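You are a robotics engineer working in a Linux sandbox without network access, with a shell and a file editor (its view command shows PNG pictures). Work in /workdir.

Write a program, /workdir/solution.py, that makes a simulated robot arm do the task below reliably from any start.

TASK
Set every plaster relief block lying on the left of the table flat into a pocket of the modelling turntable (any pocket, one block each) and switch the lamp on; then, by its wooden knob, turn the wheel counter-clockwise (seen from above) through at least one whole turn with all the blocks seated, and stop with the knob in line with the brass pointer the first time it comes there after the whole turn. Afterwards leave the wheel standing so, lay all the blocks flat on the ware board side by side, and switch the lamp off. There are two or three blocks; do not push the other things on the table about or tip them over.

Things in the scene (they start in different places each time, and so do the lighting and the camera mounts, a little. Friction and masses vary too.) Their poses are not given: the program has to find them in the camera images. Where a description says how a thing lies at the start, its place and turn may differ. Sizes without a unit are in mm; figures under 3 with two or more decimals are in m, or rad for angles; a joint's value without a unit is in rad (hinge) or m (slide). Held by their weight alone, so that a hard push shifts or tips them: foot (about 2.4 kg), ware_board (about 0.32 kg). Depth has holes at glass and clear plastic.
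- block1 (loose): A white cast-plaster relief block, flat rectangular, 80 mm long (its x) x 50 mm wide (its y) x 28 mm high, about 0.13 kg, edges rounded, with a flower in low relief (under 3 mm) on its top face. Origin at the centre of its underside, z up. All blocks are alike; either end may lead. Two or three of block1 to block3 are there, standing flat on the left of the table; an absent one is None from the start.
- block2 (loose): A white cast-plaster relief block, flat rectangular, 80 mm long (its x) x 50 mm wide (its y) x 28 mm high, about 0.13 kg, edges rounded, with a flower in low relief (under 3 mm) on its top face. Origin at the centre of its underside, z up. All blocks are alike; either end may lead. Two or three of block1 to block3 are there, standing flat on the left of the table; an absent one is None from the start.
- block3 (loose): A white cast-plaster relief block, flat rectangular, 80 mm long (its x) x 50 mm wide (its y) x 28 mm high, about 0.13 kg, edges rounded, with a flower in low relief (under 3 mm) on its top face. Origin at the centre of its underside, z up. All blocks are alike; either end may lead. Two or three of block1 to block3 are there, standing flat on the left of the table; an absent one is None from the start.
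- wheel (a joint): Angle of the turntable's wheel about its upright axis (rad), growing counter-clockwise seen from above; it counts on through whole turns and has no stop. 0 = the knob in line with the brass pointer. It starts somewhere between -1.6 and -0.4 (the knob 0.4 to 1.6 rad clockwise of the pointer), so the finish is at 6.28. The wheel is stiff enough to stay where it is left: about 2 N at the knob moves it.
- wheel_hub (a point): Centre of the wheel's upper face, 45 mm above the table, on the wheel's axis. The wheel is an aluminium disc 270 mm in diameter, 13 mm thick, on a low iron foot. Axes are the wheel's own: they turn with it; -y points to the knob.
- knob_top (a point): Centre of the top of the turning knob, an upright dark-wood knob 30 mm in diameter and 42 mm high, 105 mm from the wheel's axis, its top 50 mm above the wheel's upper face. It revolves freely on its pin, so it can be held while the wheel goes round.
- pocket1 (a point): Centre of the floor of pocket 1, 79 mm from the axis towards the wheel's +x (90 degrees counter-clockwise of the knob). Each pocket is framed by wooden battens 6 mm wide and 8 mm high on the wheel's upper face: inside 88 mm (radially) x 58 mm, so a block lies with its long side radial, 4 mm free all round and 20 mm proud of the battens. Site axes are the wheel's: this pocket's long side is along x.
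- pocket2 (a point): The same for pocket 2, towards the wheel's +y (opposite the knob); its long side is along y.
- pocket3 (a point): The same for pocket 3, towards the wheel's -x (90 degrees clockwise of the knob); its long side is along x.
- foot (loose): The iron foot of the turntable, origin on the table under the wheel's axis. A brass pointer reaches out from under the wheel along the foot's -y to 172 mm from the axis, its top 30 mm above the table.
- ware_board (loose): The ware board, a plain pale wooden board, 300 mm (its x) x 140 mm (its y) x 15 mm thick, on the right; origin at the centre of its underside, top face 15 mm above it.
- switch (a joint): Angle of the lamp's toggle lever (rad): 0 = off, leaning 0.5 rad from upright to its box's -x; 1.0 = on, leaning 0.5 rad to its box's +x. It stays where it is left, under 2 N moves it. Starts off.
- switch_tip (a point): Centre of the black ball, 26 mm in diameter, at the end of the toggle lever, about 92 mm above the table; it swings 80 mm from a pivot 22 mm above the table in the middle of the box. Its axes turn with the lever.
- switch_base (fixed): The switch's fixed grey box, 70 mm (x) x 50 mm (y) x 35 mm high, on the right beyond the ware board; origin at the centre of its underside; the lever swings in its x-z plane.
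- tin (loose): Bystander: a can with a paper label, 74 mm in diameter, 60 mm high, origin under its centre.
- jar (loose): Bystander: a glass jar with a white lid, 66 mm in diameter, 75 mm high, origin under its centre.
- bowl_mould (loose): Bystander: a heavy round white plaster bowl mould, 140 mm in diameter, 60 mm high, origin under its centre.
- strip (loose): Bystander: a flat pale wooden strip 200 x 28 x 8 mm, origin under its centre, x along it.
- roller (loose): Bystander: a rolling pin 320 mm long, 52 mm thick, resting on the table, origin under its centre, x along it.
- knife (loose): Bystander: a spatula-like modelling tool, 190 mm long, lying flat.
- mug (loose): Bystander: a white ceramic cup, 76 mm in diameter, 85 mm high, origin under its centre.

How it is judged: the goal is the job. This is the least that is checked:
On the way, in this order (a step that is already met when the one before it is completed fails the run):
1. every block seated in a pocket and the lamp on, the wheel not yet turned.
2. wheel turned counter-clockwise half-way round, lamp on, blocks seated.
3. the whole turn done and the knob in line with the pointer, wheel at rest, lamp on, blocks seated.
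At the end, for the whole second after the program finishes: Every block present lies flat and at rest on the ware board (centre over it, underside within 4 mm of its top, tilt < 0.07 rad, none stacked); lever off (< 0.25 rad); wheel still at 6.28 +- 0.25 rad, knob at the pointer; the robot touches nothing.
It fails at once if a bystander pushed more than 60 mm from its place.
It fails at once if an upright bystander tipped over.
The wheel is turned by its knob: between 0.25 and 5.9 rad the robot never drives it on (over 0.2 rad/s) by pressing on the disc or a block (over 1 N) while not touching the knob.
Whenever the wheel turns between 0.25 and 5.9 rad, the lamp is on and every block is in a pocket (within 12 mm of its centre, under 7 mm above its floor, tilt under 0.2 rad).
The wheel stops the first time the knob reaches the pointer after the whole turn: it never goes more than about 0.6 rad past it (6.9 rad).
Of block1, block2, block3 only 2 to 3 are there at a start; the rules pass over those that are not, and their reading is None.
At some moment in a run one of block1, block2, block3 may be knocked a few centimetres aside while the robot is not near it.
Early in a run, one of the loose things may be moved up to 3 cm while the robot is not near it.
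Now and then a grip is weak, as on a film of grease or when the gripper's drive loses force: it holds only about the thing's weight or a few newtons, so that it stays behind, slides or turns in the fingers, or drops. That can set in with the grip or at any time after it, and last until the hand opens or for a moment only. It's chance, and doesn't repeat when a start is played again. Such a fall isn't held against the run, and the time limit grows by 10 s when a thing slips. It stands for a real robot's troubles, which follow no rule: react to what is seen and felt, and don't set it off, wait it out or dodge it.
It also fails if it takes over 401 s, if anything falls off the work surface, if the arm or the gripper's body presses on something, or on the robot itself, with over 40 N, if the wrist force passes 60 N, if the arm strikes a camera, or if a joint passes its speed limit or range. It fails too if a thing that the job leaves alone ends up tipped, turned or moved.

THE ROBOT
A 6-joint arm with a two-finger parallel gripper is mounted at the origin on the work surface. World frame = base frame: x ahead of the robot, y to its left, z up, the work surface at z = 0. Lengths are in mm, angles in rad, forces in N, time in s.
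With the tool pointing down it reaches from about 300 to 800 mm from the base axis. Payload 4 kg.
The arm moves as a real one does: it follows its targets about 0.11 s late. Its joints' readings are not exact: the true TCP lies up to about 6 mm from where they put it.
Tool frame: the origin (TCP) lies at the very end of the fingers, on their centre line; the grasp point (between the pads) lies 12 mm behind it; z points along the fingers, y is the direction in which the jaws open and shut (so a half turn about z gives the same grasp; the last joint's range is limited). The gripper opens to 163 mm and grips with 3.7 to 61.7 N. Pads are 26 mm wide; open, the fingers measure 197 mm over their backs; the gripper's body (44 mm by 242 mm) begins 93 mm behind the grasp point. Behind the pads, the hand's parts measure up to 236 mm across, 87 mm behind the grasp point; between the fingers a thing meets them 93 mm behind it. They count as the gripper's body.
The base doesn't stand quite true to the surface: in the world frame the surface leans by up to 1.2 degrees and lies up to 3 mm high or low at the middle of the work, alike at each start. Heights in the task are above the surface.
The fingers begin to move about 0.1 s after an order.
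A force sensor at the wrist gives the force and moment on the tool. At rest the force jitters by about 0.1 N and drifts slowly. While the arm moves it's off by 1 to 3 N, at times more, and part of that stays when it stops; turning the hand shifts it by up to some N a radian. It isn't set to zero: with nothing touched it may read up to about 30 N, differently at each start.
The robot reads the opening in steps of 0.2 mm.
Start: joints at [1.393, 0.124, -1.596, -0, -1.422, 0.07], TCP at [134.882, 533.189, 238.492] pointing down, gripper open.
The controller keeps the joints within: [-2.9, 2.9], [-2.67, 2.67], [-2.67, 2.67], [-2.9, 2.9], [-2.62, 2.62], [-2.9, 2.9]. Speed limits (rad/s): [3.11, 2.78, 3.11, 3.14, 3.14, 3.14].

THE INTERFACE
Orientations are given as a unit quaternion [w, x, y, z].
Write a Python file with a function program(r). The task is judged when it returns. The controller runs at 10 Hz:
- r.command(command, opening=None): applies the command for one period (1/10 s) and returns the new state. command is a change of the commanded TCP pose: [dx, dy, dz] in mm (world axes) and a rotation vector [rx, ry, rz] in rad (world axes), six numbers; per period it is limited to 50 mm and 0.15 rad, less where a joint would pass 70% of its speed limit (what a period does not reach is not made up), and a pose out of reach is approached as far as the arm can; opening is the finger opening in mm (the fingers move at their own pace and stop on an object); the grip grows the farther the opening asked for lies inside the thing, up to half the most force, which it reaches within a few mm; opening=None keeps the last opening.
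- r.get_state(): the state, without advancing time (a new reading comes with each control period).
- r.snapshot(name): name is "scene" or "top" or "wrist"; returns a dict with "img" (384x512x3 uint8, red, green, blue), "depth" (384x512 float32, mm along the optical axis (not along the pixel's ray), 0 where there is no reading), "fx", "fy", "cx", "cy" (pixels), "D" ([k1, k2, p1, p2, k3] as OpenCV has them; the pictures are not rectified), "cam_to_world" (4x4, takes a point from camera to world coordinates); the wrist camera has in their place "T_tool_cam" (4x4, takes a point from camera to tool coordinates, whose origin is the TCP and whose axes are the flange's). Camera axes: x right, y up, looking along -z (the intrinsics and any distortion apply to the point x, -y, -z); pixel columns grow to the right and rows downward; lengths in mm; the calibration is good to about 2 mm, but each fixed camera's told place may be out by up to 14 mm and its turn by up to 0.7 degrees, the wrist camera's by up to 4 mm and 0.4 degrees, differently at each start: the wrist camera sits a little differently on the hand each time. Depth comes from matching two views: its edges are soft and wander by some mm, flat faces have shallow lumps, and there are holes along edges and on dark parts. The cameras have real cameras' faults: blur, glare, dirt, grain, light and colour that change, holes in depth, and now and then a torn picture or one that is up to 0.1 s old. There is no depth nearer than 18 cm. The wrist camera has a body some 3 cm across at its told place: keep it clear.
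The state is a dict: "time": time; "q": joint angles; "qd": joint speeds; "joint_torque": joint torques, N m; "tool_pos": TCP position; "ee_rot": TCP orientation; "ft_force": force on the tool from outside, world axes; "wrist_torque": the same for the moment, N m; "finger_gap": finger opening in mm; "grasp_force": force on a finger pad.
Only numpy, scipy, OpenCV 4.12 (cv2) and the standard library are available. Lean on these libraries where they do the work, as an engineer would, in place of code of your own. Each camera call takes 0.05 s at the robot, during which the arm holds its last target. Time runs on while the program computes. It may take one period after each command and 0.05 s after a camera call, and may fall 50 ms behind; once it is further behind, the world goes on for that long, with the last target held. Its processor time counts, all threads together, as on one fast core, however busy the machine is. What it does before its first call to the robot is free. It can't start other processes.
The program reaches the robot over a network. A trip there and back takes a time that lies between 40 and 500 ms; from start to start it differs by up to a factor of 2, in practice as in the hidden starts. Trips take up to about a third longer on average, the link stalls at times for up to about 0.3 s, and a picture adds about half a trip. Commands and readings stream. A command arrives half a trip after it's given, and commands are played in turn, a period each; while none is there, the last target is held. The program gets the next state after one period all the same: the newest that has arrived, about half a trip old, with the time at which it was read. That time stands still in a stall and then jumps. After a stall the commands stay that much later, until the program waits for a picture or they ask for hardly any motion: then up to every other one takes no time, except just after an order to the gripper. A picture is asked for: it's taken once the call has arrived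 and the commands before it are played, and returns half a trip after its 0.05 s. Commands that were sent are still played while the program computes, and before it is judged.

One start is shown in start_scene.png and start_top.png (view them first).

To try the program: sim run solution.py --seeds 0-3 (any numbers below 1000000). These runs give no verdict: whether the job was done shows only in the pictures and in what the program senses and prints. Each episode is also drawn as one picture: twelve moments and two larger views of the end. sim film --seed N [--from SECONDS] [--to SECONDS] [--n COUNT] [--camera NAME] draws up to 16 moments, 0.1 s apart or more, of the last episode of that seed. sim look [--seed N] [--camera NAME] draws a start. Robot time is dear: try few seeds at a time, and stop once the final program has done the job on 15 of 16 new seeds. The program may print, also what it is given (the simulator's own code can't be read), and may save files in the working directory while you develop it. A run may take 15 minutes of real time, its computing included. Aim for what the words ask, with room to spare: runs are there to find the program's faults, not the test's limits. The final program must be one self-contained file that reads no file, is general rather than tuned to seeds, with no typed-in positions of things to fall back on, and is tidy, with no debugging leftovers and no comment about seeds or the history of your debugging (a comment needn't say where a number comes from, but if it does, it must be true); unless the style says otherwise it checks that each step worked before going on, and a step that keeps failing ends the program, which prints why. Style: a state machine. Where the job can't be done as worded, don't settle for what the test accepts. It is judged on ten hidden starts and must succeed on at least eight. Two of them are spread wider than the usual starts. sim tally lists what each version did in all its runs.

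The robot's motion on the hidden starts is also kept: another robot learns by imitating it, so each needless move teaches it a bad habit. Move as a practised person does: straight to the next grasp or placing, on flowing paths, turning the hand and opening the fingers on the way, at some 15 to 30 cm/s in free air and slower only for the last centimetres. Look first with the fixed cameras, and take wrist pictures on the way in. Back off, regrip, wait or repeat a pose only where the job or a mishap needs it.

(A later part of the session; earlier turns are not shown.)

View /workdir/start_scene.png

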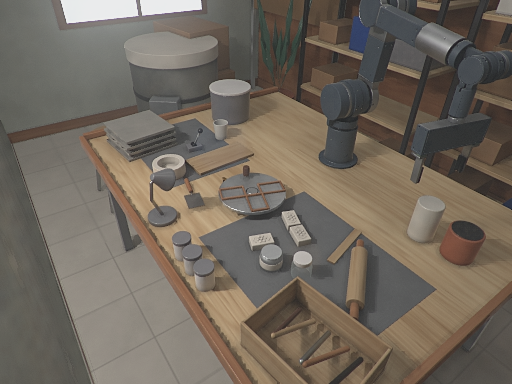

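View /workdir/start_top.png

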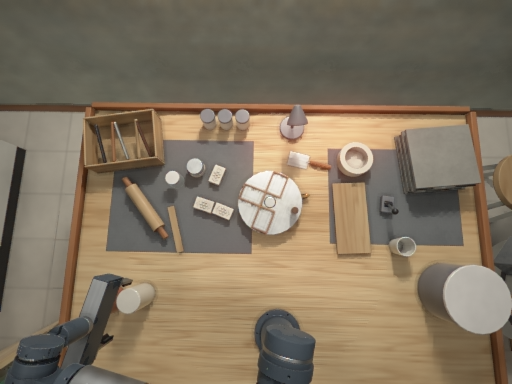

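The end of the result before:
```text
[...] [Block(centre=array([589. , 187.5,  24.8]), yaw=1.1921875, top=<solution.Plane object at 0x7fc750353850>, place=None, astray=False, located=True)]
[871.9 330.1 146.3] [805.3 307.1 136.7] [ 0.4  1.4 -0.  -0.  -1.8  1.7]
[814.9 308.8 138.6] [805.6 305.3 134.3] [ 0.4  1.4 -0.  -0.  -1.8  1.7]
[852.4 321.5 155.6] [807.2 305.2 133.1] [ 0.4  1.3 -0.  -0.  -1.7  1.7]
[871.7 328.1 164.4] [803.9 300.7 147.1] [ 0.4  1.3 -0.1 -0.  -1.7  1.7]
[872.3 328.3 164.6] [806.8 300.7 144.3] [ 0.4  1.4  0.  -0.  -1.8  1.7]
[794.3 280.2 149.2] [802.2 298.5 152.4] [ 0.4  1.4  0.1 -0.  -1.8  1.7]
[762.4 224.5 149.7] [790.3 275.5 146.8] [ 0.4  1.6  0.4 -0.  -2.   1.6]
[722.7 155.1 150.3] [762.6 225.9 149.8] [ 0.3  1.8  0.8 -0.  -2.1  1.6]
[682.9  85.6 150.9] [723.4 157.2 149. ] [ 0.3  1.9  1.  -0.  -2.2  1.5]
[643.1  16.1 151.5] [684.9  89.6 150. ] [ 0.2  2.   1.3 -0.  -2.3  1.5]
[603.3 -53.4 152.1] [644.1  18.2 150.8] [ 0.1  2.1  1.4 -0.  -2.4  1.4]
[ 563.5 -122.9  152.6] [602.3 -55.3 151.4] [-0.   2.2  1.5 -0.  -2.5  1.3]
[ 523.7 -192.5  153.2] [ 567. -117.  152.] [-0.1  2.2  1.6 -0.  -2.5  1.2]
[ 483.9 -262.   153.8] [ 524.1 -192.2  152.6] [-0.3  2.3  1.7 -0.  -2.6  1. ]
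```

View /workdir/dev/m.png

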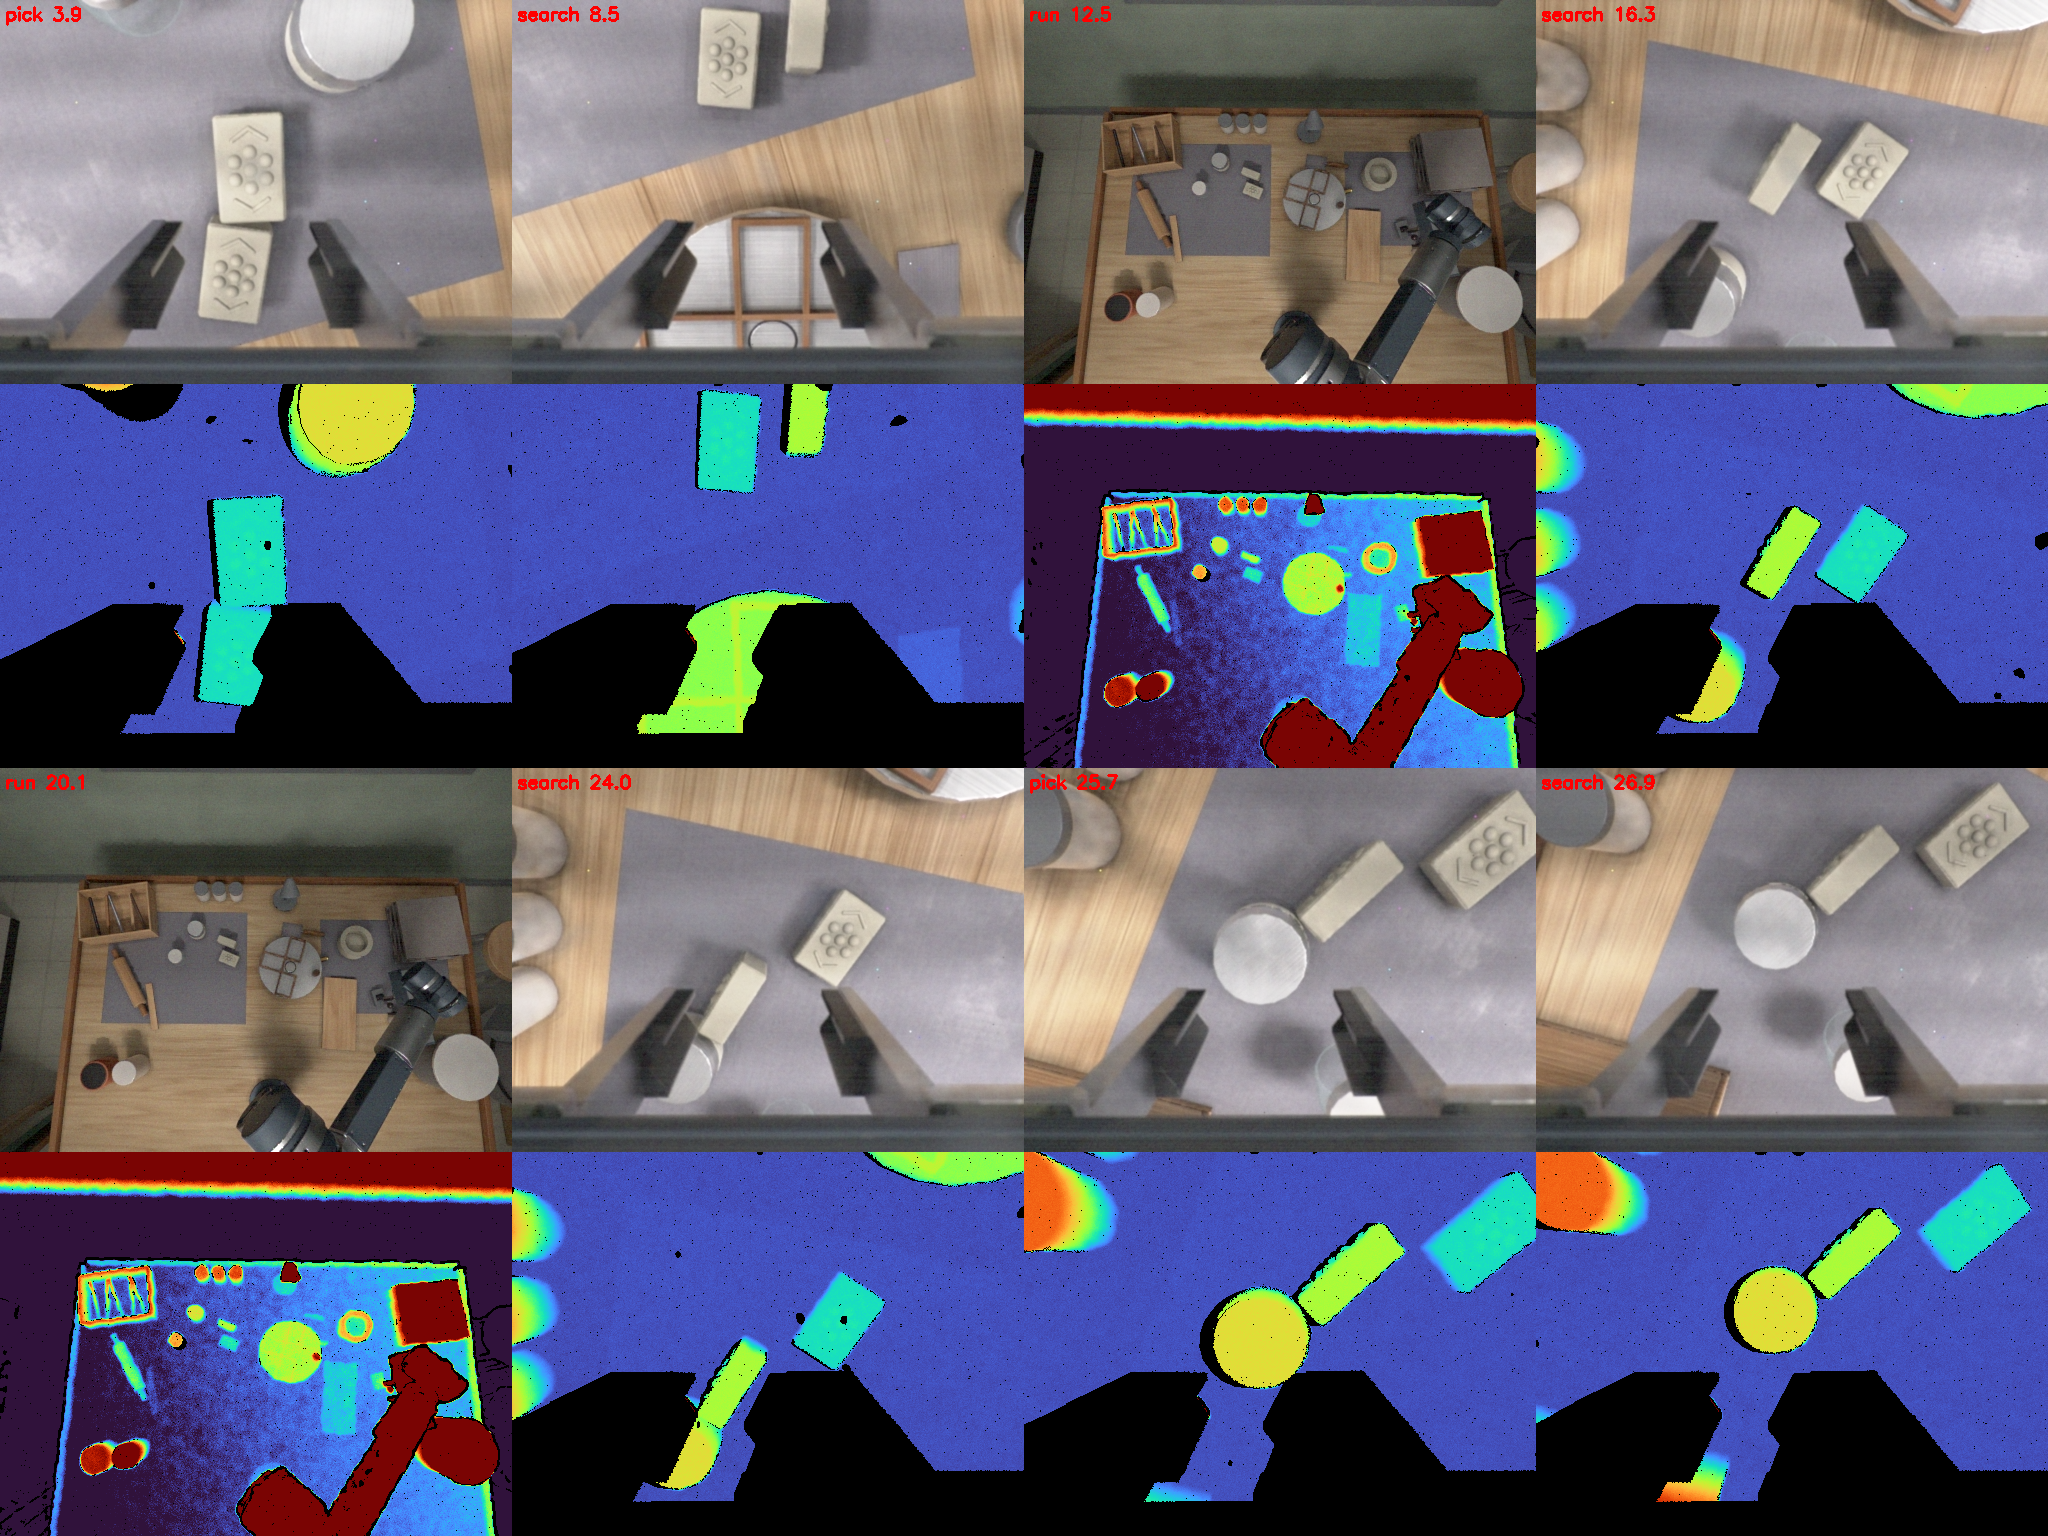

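```bash
cd /workdir; cat > dev/a.py <<'E'
from lib import *
def relief(v,top,c,yaw):
    h=top.height(v.points);ok=np.isfinite(h)&(abs(h)<5)
    rd=v.sampler(np.where(ok,h,0).astype(np.float32),top);rn=v.sampler(ok.astype(np.float32),top)
    g=S.grid((0,0),(30,20),1);r=np.linalg.norm(g,axis=1);w=(c[:2]+S.local(g,np.zeros(2),-yaw))[None]
    H,N=rd(w)[0],rn(w)[0];a=r<16;b=(r>20)&(r<26)
    return round(float(H[a].sum()/max(N[a].sum(),1)-H[b].sum()/max(N[b].sum(),1)),2),round(float(N[a].mean()),1)
A=[];B=[]
for k in range(-14,0):
    log,pics=load(k)
    for p in pics[2:]:
        if p['tag']=='pick':
            v,t=view(p)
            for b in S.find_blocks(v,t,p['state']['tool_pos'],70)[:1]:A.append(relief(v,b.top,b.centre,b.yaw))
        if p['tag']=='lay':
            v,t=view(p);st=p['state'];R=S.measured_rotation(st).as_matrix();c=st['tool_pos']+R[:,0]*60
            B.append(relief(v,t.raised(15),c,S.bearing(R[:,1])))
print(sorted(A));print(sorted(B))
E
python3 dev/a.py
```

```text
[(0.91, 1.0), (0.92, 1.0), (0.93, 1.0), (0.93, 1.0), (0.94, 1.0), (0.94, 1.0), (0.95, 1.0), (0.96, 1.0), (0.97, 1.0), (0.97, 1.0), (0.97, 1.0), (0.97, 1.0), (0.99, 0.9), (0.99, 1.0), (0.99, 1.0), (0.99, 1.0), (1.0, 1.0), (1.0, 1.0), (1.01, 1.0), (1.01, 1.0), (1.01, 1.0), (1.01, 1.0), (1.02, 1.0), (1.02, 1.0), (1.02, 1.0), (1.03, 1.0), (1.03, 1.0), (1.03, 1.0), (1.04, 1.0), (1.04, 1.0), (1.04, 1.0), (1.04, 1.0), (1.05, 1.0), (1.05, 1.0), (1.06, 1.0), (1.06, 1.0), (1.06, 1.0), (1.06, 1.0), (1.06, 1.0), (1.06, 1.0), (1.06, 1.0), (1.06, 1.0), (1.07, 1.0), (1.07, 1.0), (1.07, 1.0), (1.07, 1.0), (1.07, 1.0), (1.08, 1.0), (1.08, 1.0), (1.08, 1.0), (1.08, 1.0), (1.09, 1.0), (1.09, 1.0), (1.09, 1.0), (1.1, 1.0), (1.1, 1.0), (1.11, 1.0), (1.11, 1.0), (1.12, 1.0), (1.13, 1.0), (1.15, 1.0), (1.15, 1.0), (1.15, 1.0), (1.16, 1.0), (1.16, 1.0), (1.16, 1.0), (1.17, 1.0)]
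[(-0.11, 1.0), (-0.08, 1.0), (-0.08, 1.0), (-0.08, 1.0), (-0.05, 1.0), (-0.05, 1.0), (-0.05, 1.0), (-0.01, 1.0), (-0.01, 1.0), (-0.01, 1.0), (-0.01, 1.0), (-0.01, 1.0), (-0.01, 1.0), (-0.0, 1.0), (0.01, 1.0), (0.04, 1.0), (0.05, 1.0), (0.06, 1.0), (0.06, 1.0), (0.09, 1.0)]
```

```bash
cd /workdir; wc solution.py; sed -n '1,55p;300,640p' solution.py
```

```text
 1259  6893 62244 solution.py
"""Seat the plaster blocks on the turntable, light the lamp, crank one turn, lay the blocks
on the ware board and put the lamp out.

The top camera finds everything roughly; a wrist picture on the way in fixes each grasp and
placing. The job is a state machine (class Job). Lengths are in mm, angles in rad.
A pose is [x, y, z, yaw, tilt about x, tilt about y] of the downward-pointing hand.
"""
from collections import Counter
from dataclasses import dataclass
from enum import Enum, auto
from functools import lru_cache

import cv2
import numpy as np
from scipy.spatial.transform import Rotation

cv2.setNumThreads(1)

# The things
BLOCK_LENGTH, BLOCK_WIDTH, BLOCK_HEIGHT = 80.0, 50.0, 28.0
WHEEL_RADIUS, WHEEL_HEIGHT = 135.0, 45.0
POCKET_RADIUS, POCKET_FRAME, BATTEN_HEIGHT = 79.0, (94.0, 64.0), 8.0
KNOB_RADIUS, KNOB_HEIGHT, KNOB_DIAMETER = 105.0, 95.0, 30.0
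POINTER_HEIGHT = 30.0
BOARD_SIZE, BOARD_HEIGHT, BOARD_PITCH = (300.0, 140.0), 15.0, 82.0
BOX_SIZE, BOX_HEIGHT = (70.0, 50.0), 24.0     # its flat deck; the pivot's housing stands higher
PIVOT_HEIGHT, LEVER_LENGTH, LEVER_LEAN, BALL_RADIUS = 22.0, 80.0, 0.5, 13.0

# The hand
PAD_HALF_WIDTH, FINGER_THICKNESS = 13.0, 17.0
BODY_HALF_SIZE, BODY_HEIGHT = (22.0, 121.0), 99.0
GRIP_HEIGHT = 12.5          # fingertips over a held block's underside: clear of the battens
FIRM, LIGHT = 8.0, 0.55     # how far inside a thing the opening is asked; a light grip yields to a push
KNOB_GRIP_FORCE = 5.0       # light, so that the pads slide on the knob before they can tip the turntable
BLOCK_OPENING, KNOB_OPENING, BALL_OPENING = 66.0, 50.0, 44.0

# The motion
PERIOD = 0.1
CRUISE_SPEED, CRANK_SPEED, LEVER_SPEED, CONTACT_SPEED = 270.0, 120.0, 90.0, 35.0
ACCELERATION = 500.0
MM_PER_RAD = 190.0          # weighs turning the hand against moving it
CLEARANCE = 22.0            # over whatever lies under the path
BUMP_FORCE = 20.0
MAX_FAILURES = 7


class Stuck(Exception):
    """The job cannot go on."""


# ---------------------------------------------------------------- geometry

def unit(angle):
    return np.array([np.cos(angle), np.sin(angle)])

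        return []
    evidence = view.evidence(plane, below, above)
    shape = rectangle_template(size, 2.5 if view.coarse else 1.3)
    core = evidence(grid((0, 0), size[1] / 3, size[1] / 6.1)[:, None] + centres)
    centres = centres[(core.mean(axis=0) > 0.2) & ((core < -0.5).mean(axis=0) < 0.1)]
    yaw_step = 0.175 if size[0] < 100 else 0.1
    matches = []
    while len(centres) and len(matches) < count:
        match = best_match([(evidence, shape)], centres[::1 + len(centres) // 600],
                           np.arange(0, np.pi, yaw_step), step, yaw_step)
        if match.agreement < 0.4:
            break
        matches.append(match)
        centres = centres[outside(local(centres, match.centre, match.yaw), np.divide(size, 2)) > size[1] / 3]
    return matches


# ---------------------------------------------------------------- the things

@dataclass
class Wheel:
    centre: np.ndarray
    knob: float             # bearing of the knob from the axis; counts on through whole turns
    face: Plane

    def pocket(self, index):
        """Centre and bearing of pocket 1, 2 or 3."""
        yaw = self.knob + index * np.pi / 2
        return self.centre + POCKET_RADIUS * unit(yaw), yaw

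    def knob_centre(self):
        return self.centre + KNOB_RADIUS * unit(self.knob)


@dataclass(eq=False)
class Block:
    centre: np.ndarray      # of the upper face
    yaw: float              # of the long side
    top: Plane
    place: int = None       # the pocket or board slot it has been put in
    astray: bool = False    # dropped, knocked or badly set down
    located: bool = True    # seen where it lies now


def find_wheel_roughly(view, table, centres):
    """The wheel in a top picture: a disc at its height with the knob standing on it."""
    face = table.raised(WHEEL_HEIGHT)
    disc = view.evidence(face, 16, 60)
    inner = disc(grid((0, 0), 80, 40)[:, None] + centres)
    centres = centres[inner.mean(axis=0) > 0.6]
    if not len(centres):
        return None
    rim = best_match([(disc, rim_template())], centres, np.zeros(1), 10, 0)
    knob = best_match([(view.evidence(table.raised(KNOB_HEIGHT - 5), 24, 25),
                        (grid((KNOB_RADIUS, 0), 12, 3), np.ones(81)))],
                      rim.centre[None], np.arange(-np.pi, np.pi, 0.03), 0, 0.03)
    if rim.agreement < 0.5 or knob.agreement < -0.2:
        return None
    return Wheel(rim.centre, knob.yaw, face)


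def find_board(view, table, centres):
    boards = find_rectangles(view, table.raised(BOARD_HEIGHT), BOARD_SIZE, centres, 14, 7, 12)
    return boards[0] if boards and boards[0].agreement > 0.7 else None


def find_switch_roughly(view, table, centres):
    """The switch's box in a top picture, its yaw pointing away from the lever.
    Unlike a cup or a bowl it has no tall wall round it."""
    tall = view.sampler((table.height(view.points) > 48).astype(np.float32), table.raised(65))
    boxes = find_rectangles(view, table.raised(BOX_HEIGHT), BOX_SIZE, centres, 7, 10, 22, count=3)
    scores = [box.agreement * box.seen - 2 * tall(grid(box.centre, 50, 12.5)[None]).mean() for box in boxes]
    if max(scores, default=0) < 0.15:
        return None
    box = boxes[np.argmax(scores)]
    ends = [tall(grid(box.centre + side * 25 * unit(box.yaw), 20, 4)[None]).mean() for side in (1, -1)]
    box.yaw += np.pi * (ends[0] > ends[1])
    return box


def find_blocks_roughly(view, table, centres):
    """Blocks lying flat on the table in a top picture."""
    faces = find_rectangles(view, table.raised(BLOCK_HEIGHT), (BLOCK_LENGTH, BLOCK_WIDTH), centres, 7, 11, 12, count=4)
    return [face for face in faces
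            if face.agreement * face.seen > 0.48 and lies_flat(view, table, face.centre, face.yaw)]


def find_wheel(view, table, guess, yaw_range=0.18):
    """The wheel in a wrist picture, by its rim and its battens."""
    points = view.cloud(3)
    face = table.raised(WHEEL_HEIGHT).fitted(points[distance(points, guess.centre) < WHEEL_RADIUS + 30], 6)
    if abs(face.height(table.raised(WHEEL_HEIGHT).lift(face.point))) > 4 or face.slope > 0.05:
        face = table.raised(WHEEL_HEIGHT)
    rim = (view.evidence(face, 4, 12), rim_template())
    battens = (view.evidence(face.raised(BATTEN_HEIGHT), 3.5, 5), batten_template())
    disc = best_match([rim], grid(guess.centre, 56, 7), np.zeros(1), 7, 0)
    match = best_match([rim, battens], grid(disc.centre, 3, 3),
                       guess.knob + np.arange(-yaw_range, yaw_range, 0.025), 3, 0.025)
    frames = best_match([battens], match.centre[None], np.array([match.yaw]), 0, 0)
    if match.agreement < 0.6 or frames.agreement < 0.4 or frames.seen < 0.05:
        return None
    return Wheel(match.centre, match.yaw, face)


def find_pointer(view, table, wheel, bearings):
    """Bearing of the pointer from the wheel's axis: a narrow tongue outside the rim."""
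    along = np.arange(WHEEL_RADIUS + 8, 166, 3)
    tongue = template(lambda out: np.column_stack([along, np.full(len(along), out)]),
                      {-16: -1, -11: -1, -2: 2, 2: 2, 11: -1, 16: -1})
    evidence = view.evidence(table.raised(POINTER_HEIGHT), 8, 8)
    match = best_match([(evidence, tongue)], wheel.centre[None], bearings, 0, 0.02)
    return match.yaw if match.agreement * match.seen > 0.3 else None


def find_blocks(view, table, near, reach):
    """Blocks in a wrist picture, level or not, whatever they lie on; the nearest first."""
    points = view.points[::2, ::2]
    height = table.height(points)
    kernel = np.ones((3, 3), np.uint8)
    rise = (cv2.dilate(np.nan_to_num(height, nan=-1e3), kernel)
            - cv2.erode(np.nan_to_num(height, nan=1e3), kernel))
    smooth = (rise < 5) & (height > 18) & (height < 135) & (distance(points, near) < reach + 40)
    _, labels, stats, _ = cv2.connectedComponentsWithStats(smooth.astype(np.uint8), connectivity=4)
    areas = stats[:, cv2.CC_STAT_AREA]
    found = []
    for label in [i for i in np.argsort(-areas) if i > 0 and areas[i] > 120][:6]:
        patch = points[labels == label].astype(float)
        top = plane_through(patch).fitted(patch, 4, noise=0.6)
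        if top.slope > 0.8 or any(distance(top.point, block.centre) < 25 for _, block in found):
            continue
        if top.slope < 0.06:
            top = Plane(top.point, table.normal)
        span = min(distance(patch, top.point).max() + 10, 110)
        centres = grid(top.point, span, 5)
        for match in find_rectangles(view, top, (BLOCK_LENGTH, BLOCK_WIDTH),
                                     centres[distance(centres, near) < reach], 5, 4, 5, count=3):
            if match.agreement > 0.7 and match.seen > 0.35:
                centre = top.lift(match.centre)
                found.append((match.agreement * match.seen, Block(centre, match.yaw, Plane(centre, top.normal))))
    blocks = []
    for _, block in sorted(found, key=lambda item: -item[0]):
        if all(distance(block.centre, other.centre) > 30 for other in blocks):
            blocks.append(block)
    return sorted(blocks, key=lambda block: distance(block.centre, near))


def lies_flat(view, support, centre, yaw):
    """False if the picture shows that no block lies flat on the support there."""
    top = support.raised(BLOCK_HEIGHT)
    inset, tolerance = (16, 10) if view.coarse else (7, 4.5)
    spots = grid((0, 0), (BLOCK_LENGTH / 2 - inset, BLOCK_WIDTH / 2 - inset), 3)
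    error = np.nan_to_num(np.abs(top.height(view.points)) > tolerance).astype(np.float32)
    return view.sampler(error, top)((centre + local(spots, np.zeros(2), -yaw))[None]).mean() < 0.15


def find_lever(view, table, near):
    """The switch in a wrist picture: its pivot, the bearing the lever leans to, and the ball."""
    boxes = find_rectangles(view, table.raised(BOX_HEIGHT), BOX_SIZE, grid(near, 45, 5), 5, 4, 16)
    if not boxes:
        return None
    box = boxes[0]
    points = view.cloud(1)
    points = points[distance(points, box.centre) < 60].astype(float)
    height, offsets = table.height(points), local(points, box.centre, box.yaw)
    lever = (height > 55) & (np.abs(offsets[:, 1]) < 18)
    if lever.sum() < 20:
        return None
    lean = box.yaw + (np.pi if np.median(offsets[lever, 0]) < 0 else 0)
    pivot = table.raised(PIVOT_HEIGHT).lift(box.centre)
    ball = pivot + LEVER_LENGTH * np.array([*np.sin(LEVER_LEAN) * unit(lean), np.cos(LEVER_LEAN)])
    skin = points[lever & (height > 86)]
    if len(skin) > 80:
        ball = np.median(skin, axis=0) - [0, 0, 0.7 * BALL_RADIUS]
        for _ in range(12):
            radii = np.linalg.norm(skin - ball, axis=1)
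            errors = np.clip(radii - BALL_RADIUS, -1.5, 1.5)
            ball = ball + np.linalg.lstsq((skin - ball) / radii[:, None], errors, rcond=None)[0]
    return pivot, lean, ball


def finger_room(obstacles, pose, opening):
    """How far the open fingers stay from the obstacle points that reach up to their tips."""
    offsets = (obstacles - pose[:3]) @ hand_rotation(pose).as_matrix()
    offsets = offsets[offsets[:, 2] < 3]
    across = np.abs(offsets[:, 1]) - (opening + FINGER_THICKNESS) / 2
    gaps = outside(np.column_stack([offsets[:, 0], across]), (PAD_HALF_WIDTH, FINGER_THICKNESS / 2))
    return float(np.sort(gaps)[5]) if len(gaps) > 5 else np.inf


# ---------------------------------------------------------------- the arm

def rounded(corners, radius=40.0):
    """A dense path through the corner poses, with the corners cut by parabolas."""
    corners = [c for i, c in enumerate(corners) if i == 0 or np.abs(c - corners[i - 1]).max() > 1e-6]
    path = [corners[0]]
    blend = np.linspace(0, 1, 13)[:, None]
    for before, corner, after in zip(corners, corners[1:], corners[2:]):
        entry, leave = (corner + (other - corner) * min(0.5, radius / max(np.linalg.norm((other - corner)[:3]), 1))
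                        for other in (before, after))
        path += list((1 - blend) ** 2 * entry + 2 * blend * (1 - blend) * corner + blend ** 2 * leave)
    return np.array(path + [corners[-1]])


def timed(path, speed=CRUISE_SPEED, gentle_start=False, gentle_end=False):
    """One pose per period along the path, from rest to rest, slower in bends and at gentle ends."""
    scaled = path * [1, 1, 1, MM_PER_RAD, MM_PER_RAD, MM_PER_RAD]
    knots = np.r_[0, np.cumsum(np.linalg.norm(np.diff(scaled, axis=0), axis=1))]
    if knots[-1] < 0.1:
        return path[-1:]
    along, spacing = np.linspace(0, knots[-1], int(knots[-1]) + 3, retstep=True)

    def at(lengths, values):
        return np.column_stack([np.interp(lengths, knots, column) for column in values.T])

    bend = np.linalg.norm(at(along + 6, scaled) - 2 * at(along, scaled) + at(along - 6, scaled), axis=1) / 36
    bend[(along < 6) | (along > along[-1] - 6)] = 0
    limit = np.minimum(speed, np.sqrt(1.5 * ACCELERATION / np.maximum(bend, 1e-6)))
    if gentle_start:
        limit = np.minimum(limit, 1.5 * CONTACT_SPEED + 6 * np.maximum(along - 6, 0))
    if gentle_end:
        limit = np.minimum(limit, CONTACT_SPEED + 5 * np.maximum(along[-1] - along - 10, 0))
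    limit[[0, -1]] = 0
    gain = 2 * ACCELERATION * along
    squared = np.minimum(np.minimum.accumulate(limit ** 2 - gain) + gain,
                         np.minimum.accumulate((limit ** 2 + gain)[::-1])[::-1] - gain)
    speeds = np.sqrt(np.maximum(squared, 0))
    times = np.r_[0, np.cumsum(2 * spacing / (speeds[1:] + speeds[:-1]))]
    lengths = np.interp(np.linspace(0, times[-1], int(np.ceil(times[-1] / PERIOD)) + 1), times, along)
    return at(np.convolve(np.r_[lengths, lengths[-1], lengths[-1]], [0.25, 0.5, 0.25], "valid"), path)


class Arm:
    """Keeps the commanded pose and streams poses to the robot."""

    def __init__(self, robot):
        self.robot = robot
        self.state = robot.get_state()
        self.pose = self.measured_pose(0.0)
        self.opening = self.state["finger_gap"]
        self.free_force = self.state["ft_force"]    # what the wrist reads with nothing touched
        self.held_width = None
        self.empty_readings = 0
        self.contact_z = None                       # where something first bore on the hand since the last picture

    def measured_pose(self, near_yaw):
        rotation = measured_rotation(self.state)
        tilt = Plane((0, 0, 0), -rotation.as_matrix()[:, 2]).tilt
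        yaw = bearing((Rotation.from_rotvec([*tilt, 0]).inv() * rotation).as_matrix()[:, 0])
        return np.array([*self.state["tool_pos"], near_yaw + wrap(yaw - near_yaw), *tilt])

    def step(self, pose):
        turn = (hand_rotation(pose) * hand_rotation(self.pose).inv()).as_rotvec()
        self.state = self.robot.command([*(pose - self.pose)[:3], *turn], self.opening)
        self.pose = np.array(pose)
        if self.contact_z is None and self.state["ft_force"][2] - self.free_force[2] > 6:
            self.contact_z = self.state["tool_pos"][2]
        shortfall = (self.held_width or 0) - self.state["finger_gap"]
        if self.state["grasp_force"] < 0.5 and shortfall > 0.2:
            self.empty_readings += 3 if shortfall > 3 else 1
        else:
            self.empty_readings = 0

    def hold(self, periods):
        for _ in range(periods):
            self.step(self.pose)

    def lost_grip(self):
        """True once the fingers have closed on nothing."""
        return self.held_width is not None and self.empty_readings >= 3

    def grip(self, width, squeeze):
        self.opening, self.held_width = width - squeeze, width
        self.hold(4)

    def release(self, opening):
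        """Opens the fingers; True if they held the thing to the end."""
        self.opening, held = opening, not self.lost_grip()
        for _ in range(3):
            self.hold(1)
            held = held and not self.lost_grip()
        self.held_width = None
        return held

    def follow(self, poses, opening=None, force_limit=BUMP_FORCE):
        """Plays the poses; stops and returns False on a bump or if what is held is lost.
        A new opening is taken once the hand has left the spot."""
        start, usual_forces = self.pose, np.array([self.free_force, self.state["ft_force"]])
        for count, pose in enumerate(poses):
            if opening is not None and (distance(pose, start) > 15 or count >= 0.6 * (len(poses) - 1)):
                self.opening = opening
            stride = pose - self.pose
            self.step(pose)
            if np.linalg.norm(self.state["ft_force"] - usual_forces, axis=1).min() > force_limit:
                back = self.measured_pose(self.pose[3]) - self.pose
                self.follow_blindly(timed(np.array([self.pose, self.pose + back])))
                return False
            if self.lost_grip():
                self.follow_blindly(poses[count + 1:count + 2] - stride / 2)
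                return False
        return True

    def follow_blindly(self, poses):
        for pose in poses:
            self.step(pose)

    def picture(self, camera):
        """A snapshot with the arm at rest."""
        self.hold(2)
        for _ in range(3):
            shot = self.robot.snapshot(camera)
            self.state = self.robot.get_state()
            if np.abs(self.state["qd"][:3]).max() < 0.02:
                break
        self.free_force, self.contact_z = self.state["ft_force"], None
        measured = self.measured_pose(self.pose[3])
        if np.linalg.norm((measured - self.pose)[:3]) > 6 or np.abs(measured - self.pose)[3:].max() > 0.04:
            self.pose = measured
        return shot

    def easiest_yaw(self, position, yaw):
        """Of the two equal grasps, the one with less turning that keeps the last joint in range."""
        neutral = bearing(position) + 0.08
        options = [y for y in neutral + wrap(yaw - neutral, np.pi) + np.pi * np.arange(-1, 2)
                   if abs(y - neutral) < (2.7 if abs(y - self.pose[3]) < 0.5 and distance(position, self.pose) < 90 else 2.2)]
        return min(options, key=lambda y: abs(y - self.pose[3]) + 0.3 * abs(y - neutral))


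# ---------------------------------------------------------------- the job

class State(Enum):
    SURVEY = auto()
    CHOOSE = auto()
    PICK = auto()
    SEAT = auto()
    SWITCH = auto()
    CRANK = auto()
    LAY = auto()
    CONFIRM = auto()
    PUT_BACK = auto()
    INSPECT = auto()
    SEARCH = auto()
```

```bash
cd /workdir; PYTHONPATH=dev python3 - <<'E'
from ed import Ed
with Ed() as rep:
    rep('''WHEEL_RADIUS, WHEEL_HEIGHT =''','''FLAT = (BLOCK_LENGTH, BLOCK_WIDTH, BLOCK_HEIGHT)    # the upper face's length and width, and the height
ON_SIDE = (BLOCK_LENGTH, BLOCK_HEIGHT, BLOCK_WIDTH)
ON_END = (BLOCK_WIDTH, BLOCK_HEIGHT, BLOCK_LENGTH)
WHEEL_RADIUS, WHEEL_HEIGHT =''')
    rep('''BODY_HALF_SIZE, BODY_HEIGHT = (22.0, 121.0), 99.0
GRIP_HEIGHT = 12.5          # fingertips over a held block's underside: clear of the battens
''','''BODY_HALF_SIZE, BODY_HEIGHT = (22.0, 121.0, 80.0), 99.0
REACH = 815.0
GRIP_DEPTH = 15.5           # fingertips under a held block's top: they stay clear of the battens
''')
    rep('''    top: Plane
    place''','''    top: Plane
    size: tuple = FLAT
    place''')
    rep('''    located: bool = True    # seen where it lies now
''','''    located: bool = True    # seen where it lies now

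    def update(self, seen):
        self.centre, self.yaw, self.top, self.size, self.located = seen.centre, seen.yaw, seen.top, seen.size, True
''')
    rep('"""Blocks in a wrist picture, level or not, whatever they lie on; the nearest first."""','"""Blocks in a wrist picture, however they stand and whatever they stand on; the nearest first."""')
    rep('''        for match in find_rectangles(view, top, (BLOCK_LENGTH, BLOCK_WIDTH),
                                     centres[distance(centres, near) < reach], 5, 4, 5, count=3):
            if match.agreement > 0.7 and match.seen > 0.35:
                centre = top.lift(match.centre)
                found.append((match.agreement * match.seen, Block(centre, match.yaw, Plane(centre, top.normal))))
''','''        centres = centres[distance(centres, near) < reach]
        for size, agreement, seen in ((FLAT, 0.75, 0.35), (ON_SIDE, 0.8, 0.55), (ON_END, 0.8, 0.55)):
            if size is not FLAT and (len(patch) > 1500 or table.height(top.point) < size[2] - 8):
                break
            matches = [match for match in find_rectangles(view, top, size[:2], centres, 5, 4, 5, count=3)
                       if match.agreement > agreement and match.seen > seen]
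            for match in matches:
                centre = top.lift(match.centre)
                found.append((match.agreement * match.seen, Block(centre, match.yaw, Plane(centre, top.normal), size)))
            if matches:
                break
''')
    rep('''def lies_flat(''','''def is_flower_up(view, block):
    """False if the block stands on edge or its upper face is seen to have no relief."""
    if block.size is not FLAT:
        return False
    points = view.cloud(1)
    radii, heights = distance(points, block.centre), block.top.height(points)
    on_face = np.abs(heights) < 4
    flower, margin = heights[on_face & (radii < 16)], heights[on_face & (radii > 19) & (radii < 24)]
    return min(len(flower), len(margin)) < 200 or flower.mean() - margin.mean() > 0.45


def lies_flat(''')
    rep('''    return float(np.sort(gaps)[5]) if len(gaps) > 5 else np.inf
''','''    return float(np.sort(gaps)[5]) if len(gaps) > 5 else np.inf


def body_room(obstacles, pose):
    """How far the gripper's body stays from the obstacle points."""
    offsets = (obstacles - pose[:3]) @ hand_rotation(pose).as_matrix()
    return float(outside(offsets + [0, 0, BODY_HEIGHT + BODY_HALF_SIZE[2]], BODY_HALF_SIZE).min())
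''')
    rep('''    """Distance of points from a rectangle about the origin''','''    """Distance of points from a rectangle or box about the origin''')
    rep('''        self.empty_readings = 0
        self.contact_z ''','''        self.empty_readings = 0
        self.last_held_at = self.pose[:3]
        self.contact_z ''')
    rep('''        shortfall = (self''','''        if self.state["grasp_force"] >= 0.5:
            self.last_held_at = self.state["tool_pos"]
        shortfall = (self''')
    rep('''        self.opening, self.held_width = width - squeeze, width
''','''        self.opening, self.held_width, self.last_held_at = width - squeeze, width, self.pose[:3]
''')
    rep('''    def picture(self, camera):
        """A snapshot with the arm at rest."""''','''    def picture(self):
        """A wrist snapshot with the arm at rest."""''')
    rep('self.robot.snapshot(camera)','self.robot.snapshot("wrist")')
    rep('self.arm.picture("wrist")','self.arm.picture()')
    rep('''        options = [y for y in neutral + wrap(yaw - neutral, np.pi) + np.pi * np.arange(-1, 2)
                   if abs(y - neutral) < (2.7 if abs(y - self.pose[3]) < 0.5 and distance(position, self.pose) < 90 else 2.2)]
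        return min(options, key=lambda y: abs(y - self.pose[3]) + 0.3 * abs(y - neutral))
''','''        span = 2.7 if distance(position, self.pose) < 90 else 2.2   # from afar, leave room for corrections
        options = neutral + wrap(yaw - neutral, np.pi) + np.pi * np.arange(-1, 2)
        return min(options[np.abs(options - neutral) < span],
                   key=lambda y: abs(y - self.pose[3]) + 0.3 * abs(y - neutral))
''')
    rep('''    SEARCH_FROM_TOP = auto()
''','''    SEARCH_FROM_TOP = auto()
    SET_ASIDE = auto()
    ROLL = auto()
''')
    rep('''    def pose_over(self, support, centre, yaw):
        """The hand, at that yaw, with the block all but resting on the support at centre."""
        return support.pose(centre + self.shift * unit(yaw), GRIP_HEIGHT + 0.5, yaw)
''','''    def hang(self):
        """How far the block reaches below the fingertips."""
        return self.block.size[2] - GRIP_DEPTH

    def pose_over(self, support, centre, yaw):
        """The hand, at that yaw, with the block all but resting on the support at centre."""
        return support.pose(centre + self.shift * unit(yaw), self.hang() + 0.5, yaw)
''')
    rep('''        self.searched = []
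        self.finish''','''        self.searched = []
        self.tumbled = None             # a block that has to be turned flower up
        self.rolling_spot = None
        self.finish''')
    rep('''        seen = [b for b in find_blocks(view, self.table, block.centre, 65) if not self.is_placed_one(b)]
''','''        seen = self.loose_blocks_seen(view, block.centre, 65)
''')
    rep('''        block.centre, block.yaw, block.top = seen[0].centre, seen[0].yaw, seen[0].top
        if block.astray and self.accept_as_placed(block):
            return State.CHOOSE
''','''        block.update(seen[0])
        self.tumbled = None if block.size is FLAT and not block.astray or is_flower_up(view, block) else block
        if self.tumbled and self.is_ready_to_roll(block):
            return State.ROLL
        if block.astray and not self.tumbled and self.accept_as_placed(block):
            return State.CHOOSE
''')
    rep('''        self.grasp = grasp
        return State.LAY''','''        self.grasp = grasp
        if self.tumbled:
            return self.failed("a block is not flower up", State.SET_ASIDE)
        return State.LAY''')
    rep('''            return (distance(pose, self.arm.pose) + 100 * abs(pose[3] - self.arm.pose[3])
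                    + 20 * max(40 - self.headroom(pose), 0) + 1000 * self.is_covered(index))
''','''            return (distance(pose, self.arm.pose) + 100 * abs(pose[3] - self.arm.pose[3])
                    + 20 * max(40 - body_room(obstacles, pose), 0) + 1000 * self.is_covered(index))
''')
    rep('''        self.wheel.face = self.table.raised(WHEEL_HEIGHT)
''','''        self.wheel.face, obstacles = self.table.raised(WHEEL_HEIGHT), self.obstacles()
''')
    rep('''    # ------------------------------------------------------------ handling
''','''    def set_aside(self):
        """Stands the held, tumbled block on a bare spot, its long side pointing at the robot."""
        if self.rolling_spot is None:
            spots, obstacles = work_area(30), self.obstacles()[::3]
            spots = spots[np.abs(distance(spots, (0, 0)) - 450) < 120]
            wanted = np.where(self.table.height(obstacles) > 50, 220.0, 90.0)
            room = np.minimum((distance(spots[:, None], obstacles) / wanted).min(axis=1), 1)
            self.rolling_spot = spots[np.argmax(room - distance(spots, self.arm.pose) / 3000)]
        spot, block = self.rolling_spot, self.grasp.block
        yaw = self.arm.easiest_yaw(spot, bearing(spot) + self.grasp.turn)
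        if not self.travel_to_look(self.grasp.pose_over(self.table, spot, yaw), 50):
            return self.carrying_failed(State.SET_ASIDE)
        self.look_from_wrist()
        self.lower_block(self.grasp.pose_over(self.table, spot, yaw))
        self.arm.release(self.grasp.opening)
        block.centre, block.yaw = self.table.raised(block.size[2]).lift(spot), bearing(spot)
        block.astray, self.grasp = True, None
        return State.CHOOSE

    def roll(self):
        """Takes the tumbled block by its ends with the hand leaning one way and sets it down leaning the
        other way: a quarter turn, always in the same sense. The next pick sees whether that was enough."""
        block = self.tumbled
        length, width, height = block.size
        axis = unit(bearing(block.centre) + wrap(block.yaw - bearing(block.centre), np.pi))
        yaw = self.arm.easiest_yaw(block.centre, block.yaw + np.pi / 2)

        def leaning(angle, middle_height):
            return np.r_[self.table.raised(middle_height).lift(block.centre), yaw, self.table.tilt + angle * axis]

        self.arm.opening = length + 16
        if not self.descend(leaning(-np.pi / 4, height / 2 + 1), speed=ROLL_SPEED):
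            return self.failed("the fingers bumped on their way to a tumbled block")
        self.arm.grip(length, 0.9 * LIGHT)
        path = rounded([self.arm.pose, leaning(-np.pi / 4, 65), leaning(np.pi / 4, 65), leaning(np.pi / 4, width / 2 + 2)])
        rolled = self.arm.follow(timed(path, ROLL_SPEED, gentle_start=True, gentle_end=True))
        self.arm.release(length + 16)
        block.centre = self.table.raised(width).lift(block.centre)
        self.rolls += 1
        if not rolled or self.rolls > 4:
            return self.failed("a block does not roll flower up")
        self.report("rolled a block over")
        return State.CHOOSE

    def is_ready_to_roll(self, block):
        return (self.rolling_spot is not None and distance(block.centre, self.rolling_spot) < 30
                and abs(wrap(block.yaw - bearing(block.centre), np.pi)) < 0.3)

    # ------------------------------------------------------------ handling
''')
    rep('''        self.rolling_spot = None
''','''        self.rolling_spot, self.rolls = None, 0
''')
    rep('''        block.place = index
        self.report''','''        block.place, self.rolling_spot, self.rolls = index, None, 0
        self.report''')
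    rep('CRUISE_SPEED, CRANK_SPEED, LEVER_SPEED, CONTACT_SPEED = 270.0, 120.0, 90.0, 35.0','CRUISE_SPEED, CRANK_SPEED, ROLL_SPEED, LEVER_SPEED, CONTACT_SPEED = 270.0, 120.0, 140.0, 90.0, 35.0')
    rep('''        """Across the middle if the fingers have room there, otherwise the next best."""
        points = view.cloud(2)
        points = points[distance(points, block.centre) < 100].astype(float)
        own = outside(local(points, block.centre, block.yaw), (BLOCK_LENGTH / 2, BLOCK_WIDTH / 2)) < 4
        obstacles = points[~own]
        options = []
        for width, turn, shift, spare, cost in (
                (BLOCK_WIDTH, 0, 0, 16, 0), (BLOCK_WIDTH, 0, 0, 10, 1), (BLOCK_WIDTH, 0, 10, 10, 2),
                (BLOCK_WIDTH, 0, -10, 10, 2), (BLOCK_LENGTH, np.pi / 2, 0, 12, 3),
                (BLOCK_WIDTH, 0, 20, 8, 4), (BLOCK_WIDTH, 0, -20, 8, 4)):
            yaw = self.arm.easiest_yaw(block.centre, block.yaw + turn)
            pose = block.top.pose(block.centre[:2] + shift * unit(yaw), GRIP_HEIGHT - BLOCK_HEIGHT, yaw)
            room = finger_room(obstacles, pose, width + spare)
            options.append((cost + 3 * max(4 - room, 0), Grasp(block, width, turn, shift, width + spare, pose)))
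''','''        """Across the middle if the hand has room there, otherwise the next best."""
        points = view.cloud(2)
        points = points[distance(points, block.centre) < 100].astype(float)
        offsets = (points - block.centre) @ hand_rotation(block.top.pose(block.centre, 0, block.yaw)).as_matrix()
        neighbours = points[outside(offsets[:, :2], np.divide(block.size[:2], 2)) > 4]
        surroundings = np.vstack([self.obstacles(), self.table.lift(grid(block.centre, 200, 20))])
        options = []
        for turn, shift, spare, cost in ((0, 0, 16, 0), (0, 0, 10, 1), (0, 10, 10, 2), (0, -10, 10, 2),
                                         (np.pi / 2, 0, 12, 3), (0, 20, 8, 4), (0, -20, 8, 4)):
            width = block.size[0 if turn else 1]
            yaw = self.arm.easiest_yaw(block.centre, block.yaw + turn)
            pose = block.top.pose(block.centre[:2] + shift * unit(yaw), -GRIP_DEPTH, yaw)
            lack = max(4 - finger_room(neighbours, pose, width + spare), 0) + max(8 - body_room(surroundings, pose), 0)
            options.append((cost + 3 * lack, Grasp(block, width, turn, shift, width + spare, pose)))
''')
    rep('''        return self.point + self.axes @ (np.asarray(coordinates)[:2] - self.point[:2])''','''        return self.point + (np.asarray(coordinates)[..., :2] - self.point[:2]) @ self.axes.T''')
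    rep('block, position = self.grasp.block, self.arm.state["tool_pos"]','block, position = self.grasp.block, self.arm.last_held_at')
    rep('''        held = self.grasp.block if self.grasp else None
        others = [b for b in self.blocks if b not in (block, held) and b.place is None]
        for seen in find_blocks(view, self.table, block.centre, reach):
            if not (self.is_placed_one(seen) or distance(seen.centre, self.box.centre) < 40
                    or any(np.linalg.norm(seen.centre - other.centre) < 20 for other in others)):
                block.centre, block.yaw, block.top = seen.centre, seen.yaw, seen.top
                return True
        return False
''','''        held = self.grasp.block if self.grasp else None
        others = [b for b in self.blocks if b not in (block, held) and b.place is None]
        for seen in self.loose_blocks_seen(view, block.centre, reach):
            if all(np.linalg.norm(seen.centre - other.centre) > 20 for other in others):
                block.update(seen)
                return True
        return False

    def loose_blocks_seen(self, view, near, reach):
        """The blocks in a wrist picture, without the placed ones and without scenery that looks like one."""
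        def is_placed(seen):
            return any(block.place is not None and distance(self.place(block.place)[0], seen.centre) < 20
                       and abs(block.centre[2] - seen.centre[2]) < 12 for block in self.blocks)

        def is_scenery(seen):
            heights = self.scenery[distance(self.scenery, seen.centre) < 10, 2]
            return ((heights > max(self.table.height(seen.centre) - 10, 35)).sum() > 3
                    or distance(seen.centre, self.box.centre) < 40)

        return [seen for seen in find_blocks(view, self.table, near, reach) if not (is_placed(seen) or is_scenery(seen))]
''')
    rep('''    def is_placed_one(self, seen):
        return any(block.place is not None and distance(self.place(block.place)[0], seen.centre) < 20
                   and abs(block.centre[2] - seen.centre[2]) < 12 for block in self.blocks)

''','')
    rep('(solid > 35) & (height < 230)','(solid > 4.5) & (height < 230)')
    s=open('solution.py').read()
    rep(s[s.index('    def safe_heights'):s.index('    def travel(self')],'''    def obstacles(self):
        """Points on the tops of everything but the held block."""
        held = self.grasp.block if self.grasp else None
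        things = [(self.wheel.centre, WHEEL_RADIUS, WHEEL_HEIGHT + BATTEN_HEIGHT),
                  (self.wheel.knob_centre(), KNOB_DIAMETER / 2, KNOB_HEIGHT),
                  (self.box.centre, 50, PIVOT_HEIGHT + LEVER_LENGTH + BALL_RADIUS)]
        things += [(block.centre, 30, self.table.height(block.centre)) for block in self.blocks if block is not held]
        points = [self.table.lift(self.scenery) + np.outer(self.scenery[:, 2], (0, 0, 1))]
        for centre, radius, height in things:
            spots = grid(centre, radius, 15)
            points.append(self.table.raised(height).lift(spots[distance(spots, centre) <= radius]))
        return np.vstack(points)

    def safe_heights(self, line):
        """For each pose, the lowest z at which the hand and what it holds clear the things below."""
        obstacles = self.obstacles()
        gaps = distance(line[:, None], obstacles)
        bare = self.table.raised(BLOCK_HEIGHT).lift(line)[:, 2:]
        under_fingers = np.where(gaps < 70, np.maximum(obstacles[:, 2], bare), bare).max(axis=1)
        under_body = np.where(gaps < 140, obstacles[:, 2], bare).max(axis=1)
        return np.maximum(under_fingers + (self.grasp.hang() if self.grasp else 0), under_body - BODY_HEIGHT) + CLEARANCE

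''')
    rep('''        start = self.arm.pose
        shares =''','''        start = self.arm.pose
        goal[:2] *= min(REACH / distance(goal, (0, 0)), 1)
        shares =''')
    rep('''force_limit=BUMP_FORCE):
        """From the looking pose over onto the target's axis and down it, gently at the end."""
''','''speed=CRUISE_SPEED, force_limit=BUMP_FORCE):
        """From the looking pose over onto the target's axis and down it, gently at the end."""
        if distance(target, (0, 0)) > REACH:
            raise Stuck("the next thing to handle is out of reach")
''')
    rep('timed(rounded([start, over, target], 25), gentle_end=True), force_limit=force_limit)','timed(rounded([start, over, target], 25), speed, gentle_end=True), force_limit=force_limit)')
    rep('''        return self.arm.follow(timed(rounded(corners), gentle_start=rising), opening)''','''        speed = ROLL_SPEED if np.linalg.norm(start[4:]) > 0.3 else CRUISE_SPEED
        return self.arm.follow(timed(rounded(corners), speed, gentle_start=rising), opening)''')
    rep('''        if not self.travel_to_look(np.r_[block.centre, yaw, 0, 0], 70, BLOCK_OPENING):''','''        if not self.travel_to_look(np.r_[block.centre, yaw, 0, 0], 70, BLOCK_OPENING):''')
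    rep('''        yaw = self.arm.easiest_yaw(block.centre, block.yaw)
        if not''','''        yaw = self.arm.easiest_yaw(block.centre, block.yaw + np.pi / 2 * self.is_ready_to_roll(block))
        if not''')
E
cat > dev/a.py <<'E'
from lib import *
log,pics=load(-3);verbose()
for i in (3,5,7,8,9):
    p=pics[i];v,t=view(p);t0=time.process_time();print(i,[(b.centre,b.size,S.is_flower_up(v,b)) for b in S.find_blocks(v,t,p['state']['tool_pos'],180)],time.process_time()-t0)
E
python3 dev/a.py | grep -v "^    m"
cat > dev/mk.py <<'E'
s=open('/workdir/dev/wrap.py').read()
hook='''
# tumble the first block: carry it aside and roll it N times, then carry on normally
import os
N=ROLLS
up=S.is_flower_up;pk=S.Job.pick;T={'n':0}
def fu(v,b):
    r=up(v,b);print('        flower',r,b.size,np.round(b.centre))
    return r and T['n']>=N
S.is_flower_up=fu
def pick(j):
    if T['n']<N and not any(b.astray for b in j.blocks): min(j.blocks,key=lambda b:S.distance(b.centre,j.arm.pose)).astray=True
    if any(b.place is not None for b in j.blocks): return S.State.DONE
    return pk(j)
S.Job.pick=pick
rl=S.Job.roll
def roll(j): T['n']+=1;return rl(j)
S.Job.roll=roll
'''
open('/workdir/dev/exp.py','w').write(s.replace('#HOOK',hook.replace('ROLLS','1')))
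E
python3 dev/mk.py; sim run dev/exp.py --seeds 6
```

```text
3 [(array([585. , 186.2,  24. ]), (80.0, 50.0, 28.0), np.True_)] 1.7779120330000002
5 [(array([662.2, 196.7,  46.2]), (80.0, 28.0, 50.0), False), (array([589. , 187.5,  24.8]), (80.0, 50.0, 28.0), np.True_)] 0.21621919099999998
7 [(array([674.1, 260.7,  45.2]), (80.0, 28.0, 50.0), False), (array([589.5, 187.2,  24.7]), (80.0, 50.0, 28.0), np.True_)] 0.1174803670000002
8 [(array([675. , 260.8,  45.4]), (80.0, 28.0, 50.0), False)] 0.10528117199999976
9 [(array([676.5, 261.8,  45.5]), (80.0, 28.0, 50.0), False)] 0.12670803399999997
seed 6: ran (55.18 s, 0.11 s of it while the program computed)
  peaks (forces smoothed over 0.04 s; joint_speed as a share of its limit): {'wrist_N': 19.89, 'joint_speed': 0.46}
  printed:
       0.0 s  found 2 blocks, the wheel, the board and the switch
            flower True (80.0, 50.0, 28.0) [624. 265.  23.]
       5.6 s  a block is not flower up
            flower True (80.0, 50.0, 28.0) [386. 239.  23.]
      18.3 s  rolled a block over
            flower False (80.0, 28.0, 50.0) [387. 237.  45.]
      27.1 s  rolled a block over
            flower False (80.0, 50.0, 28.0) [386. 235.  23.]
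      35.6 s  rolled a block over
            flower False (80.0, 28.0, 50.0) [385. 232.  45.]
      44.3 s  rolled a block over
            flower True (80.0, 50.0, 28.0) [385. 230.  23.]
      53.7 s  a block lies in pocket 2
    data/r1799220966_35988.pkl
seed 6 drawn, picture: /workdir/pics/film_28_6.png
1 run
```

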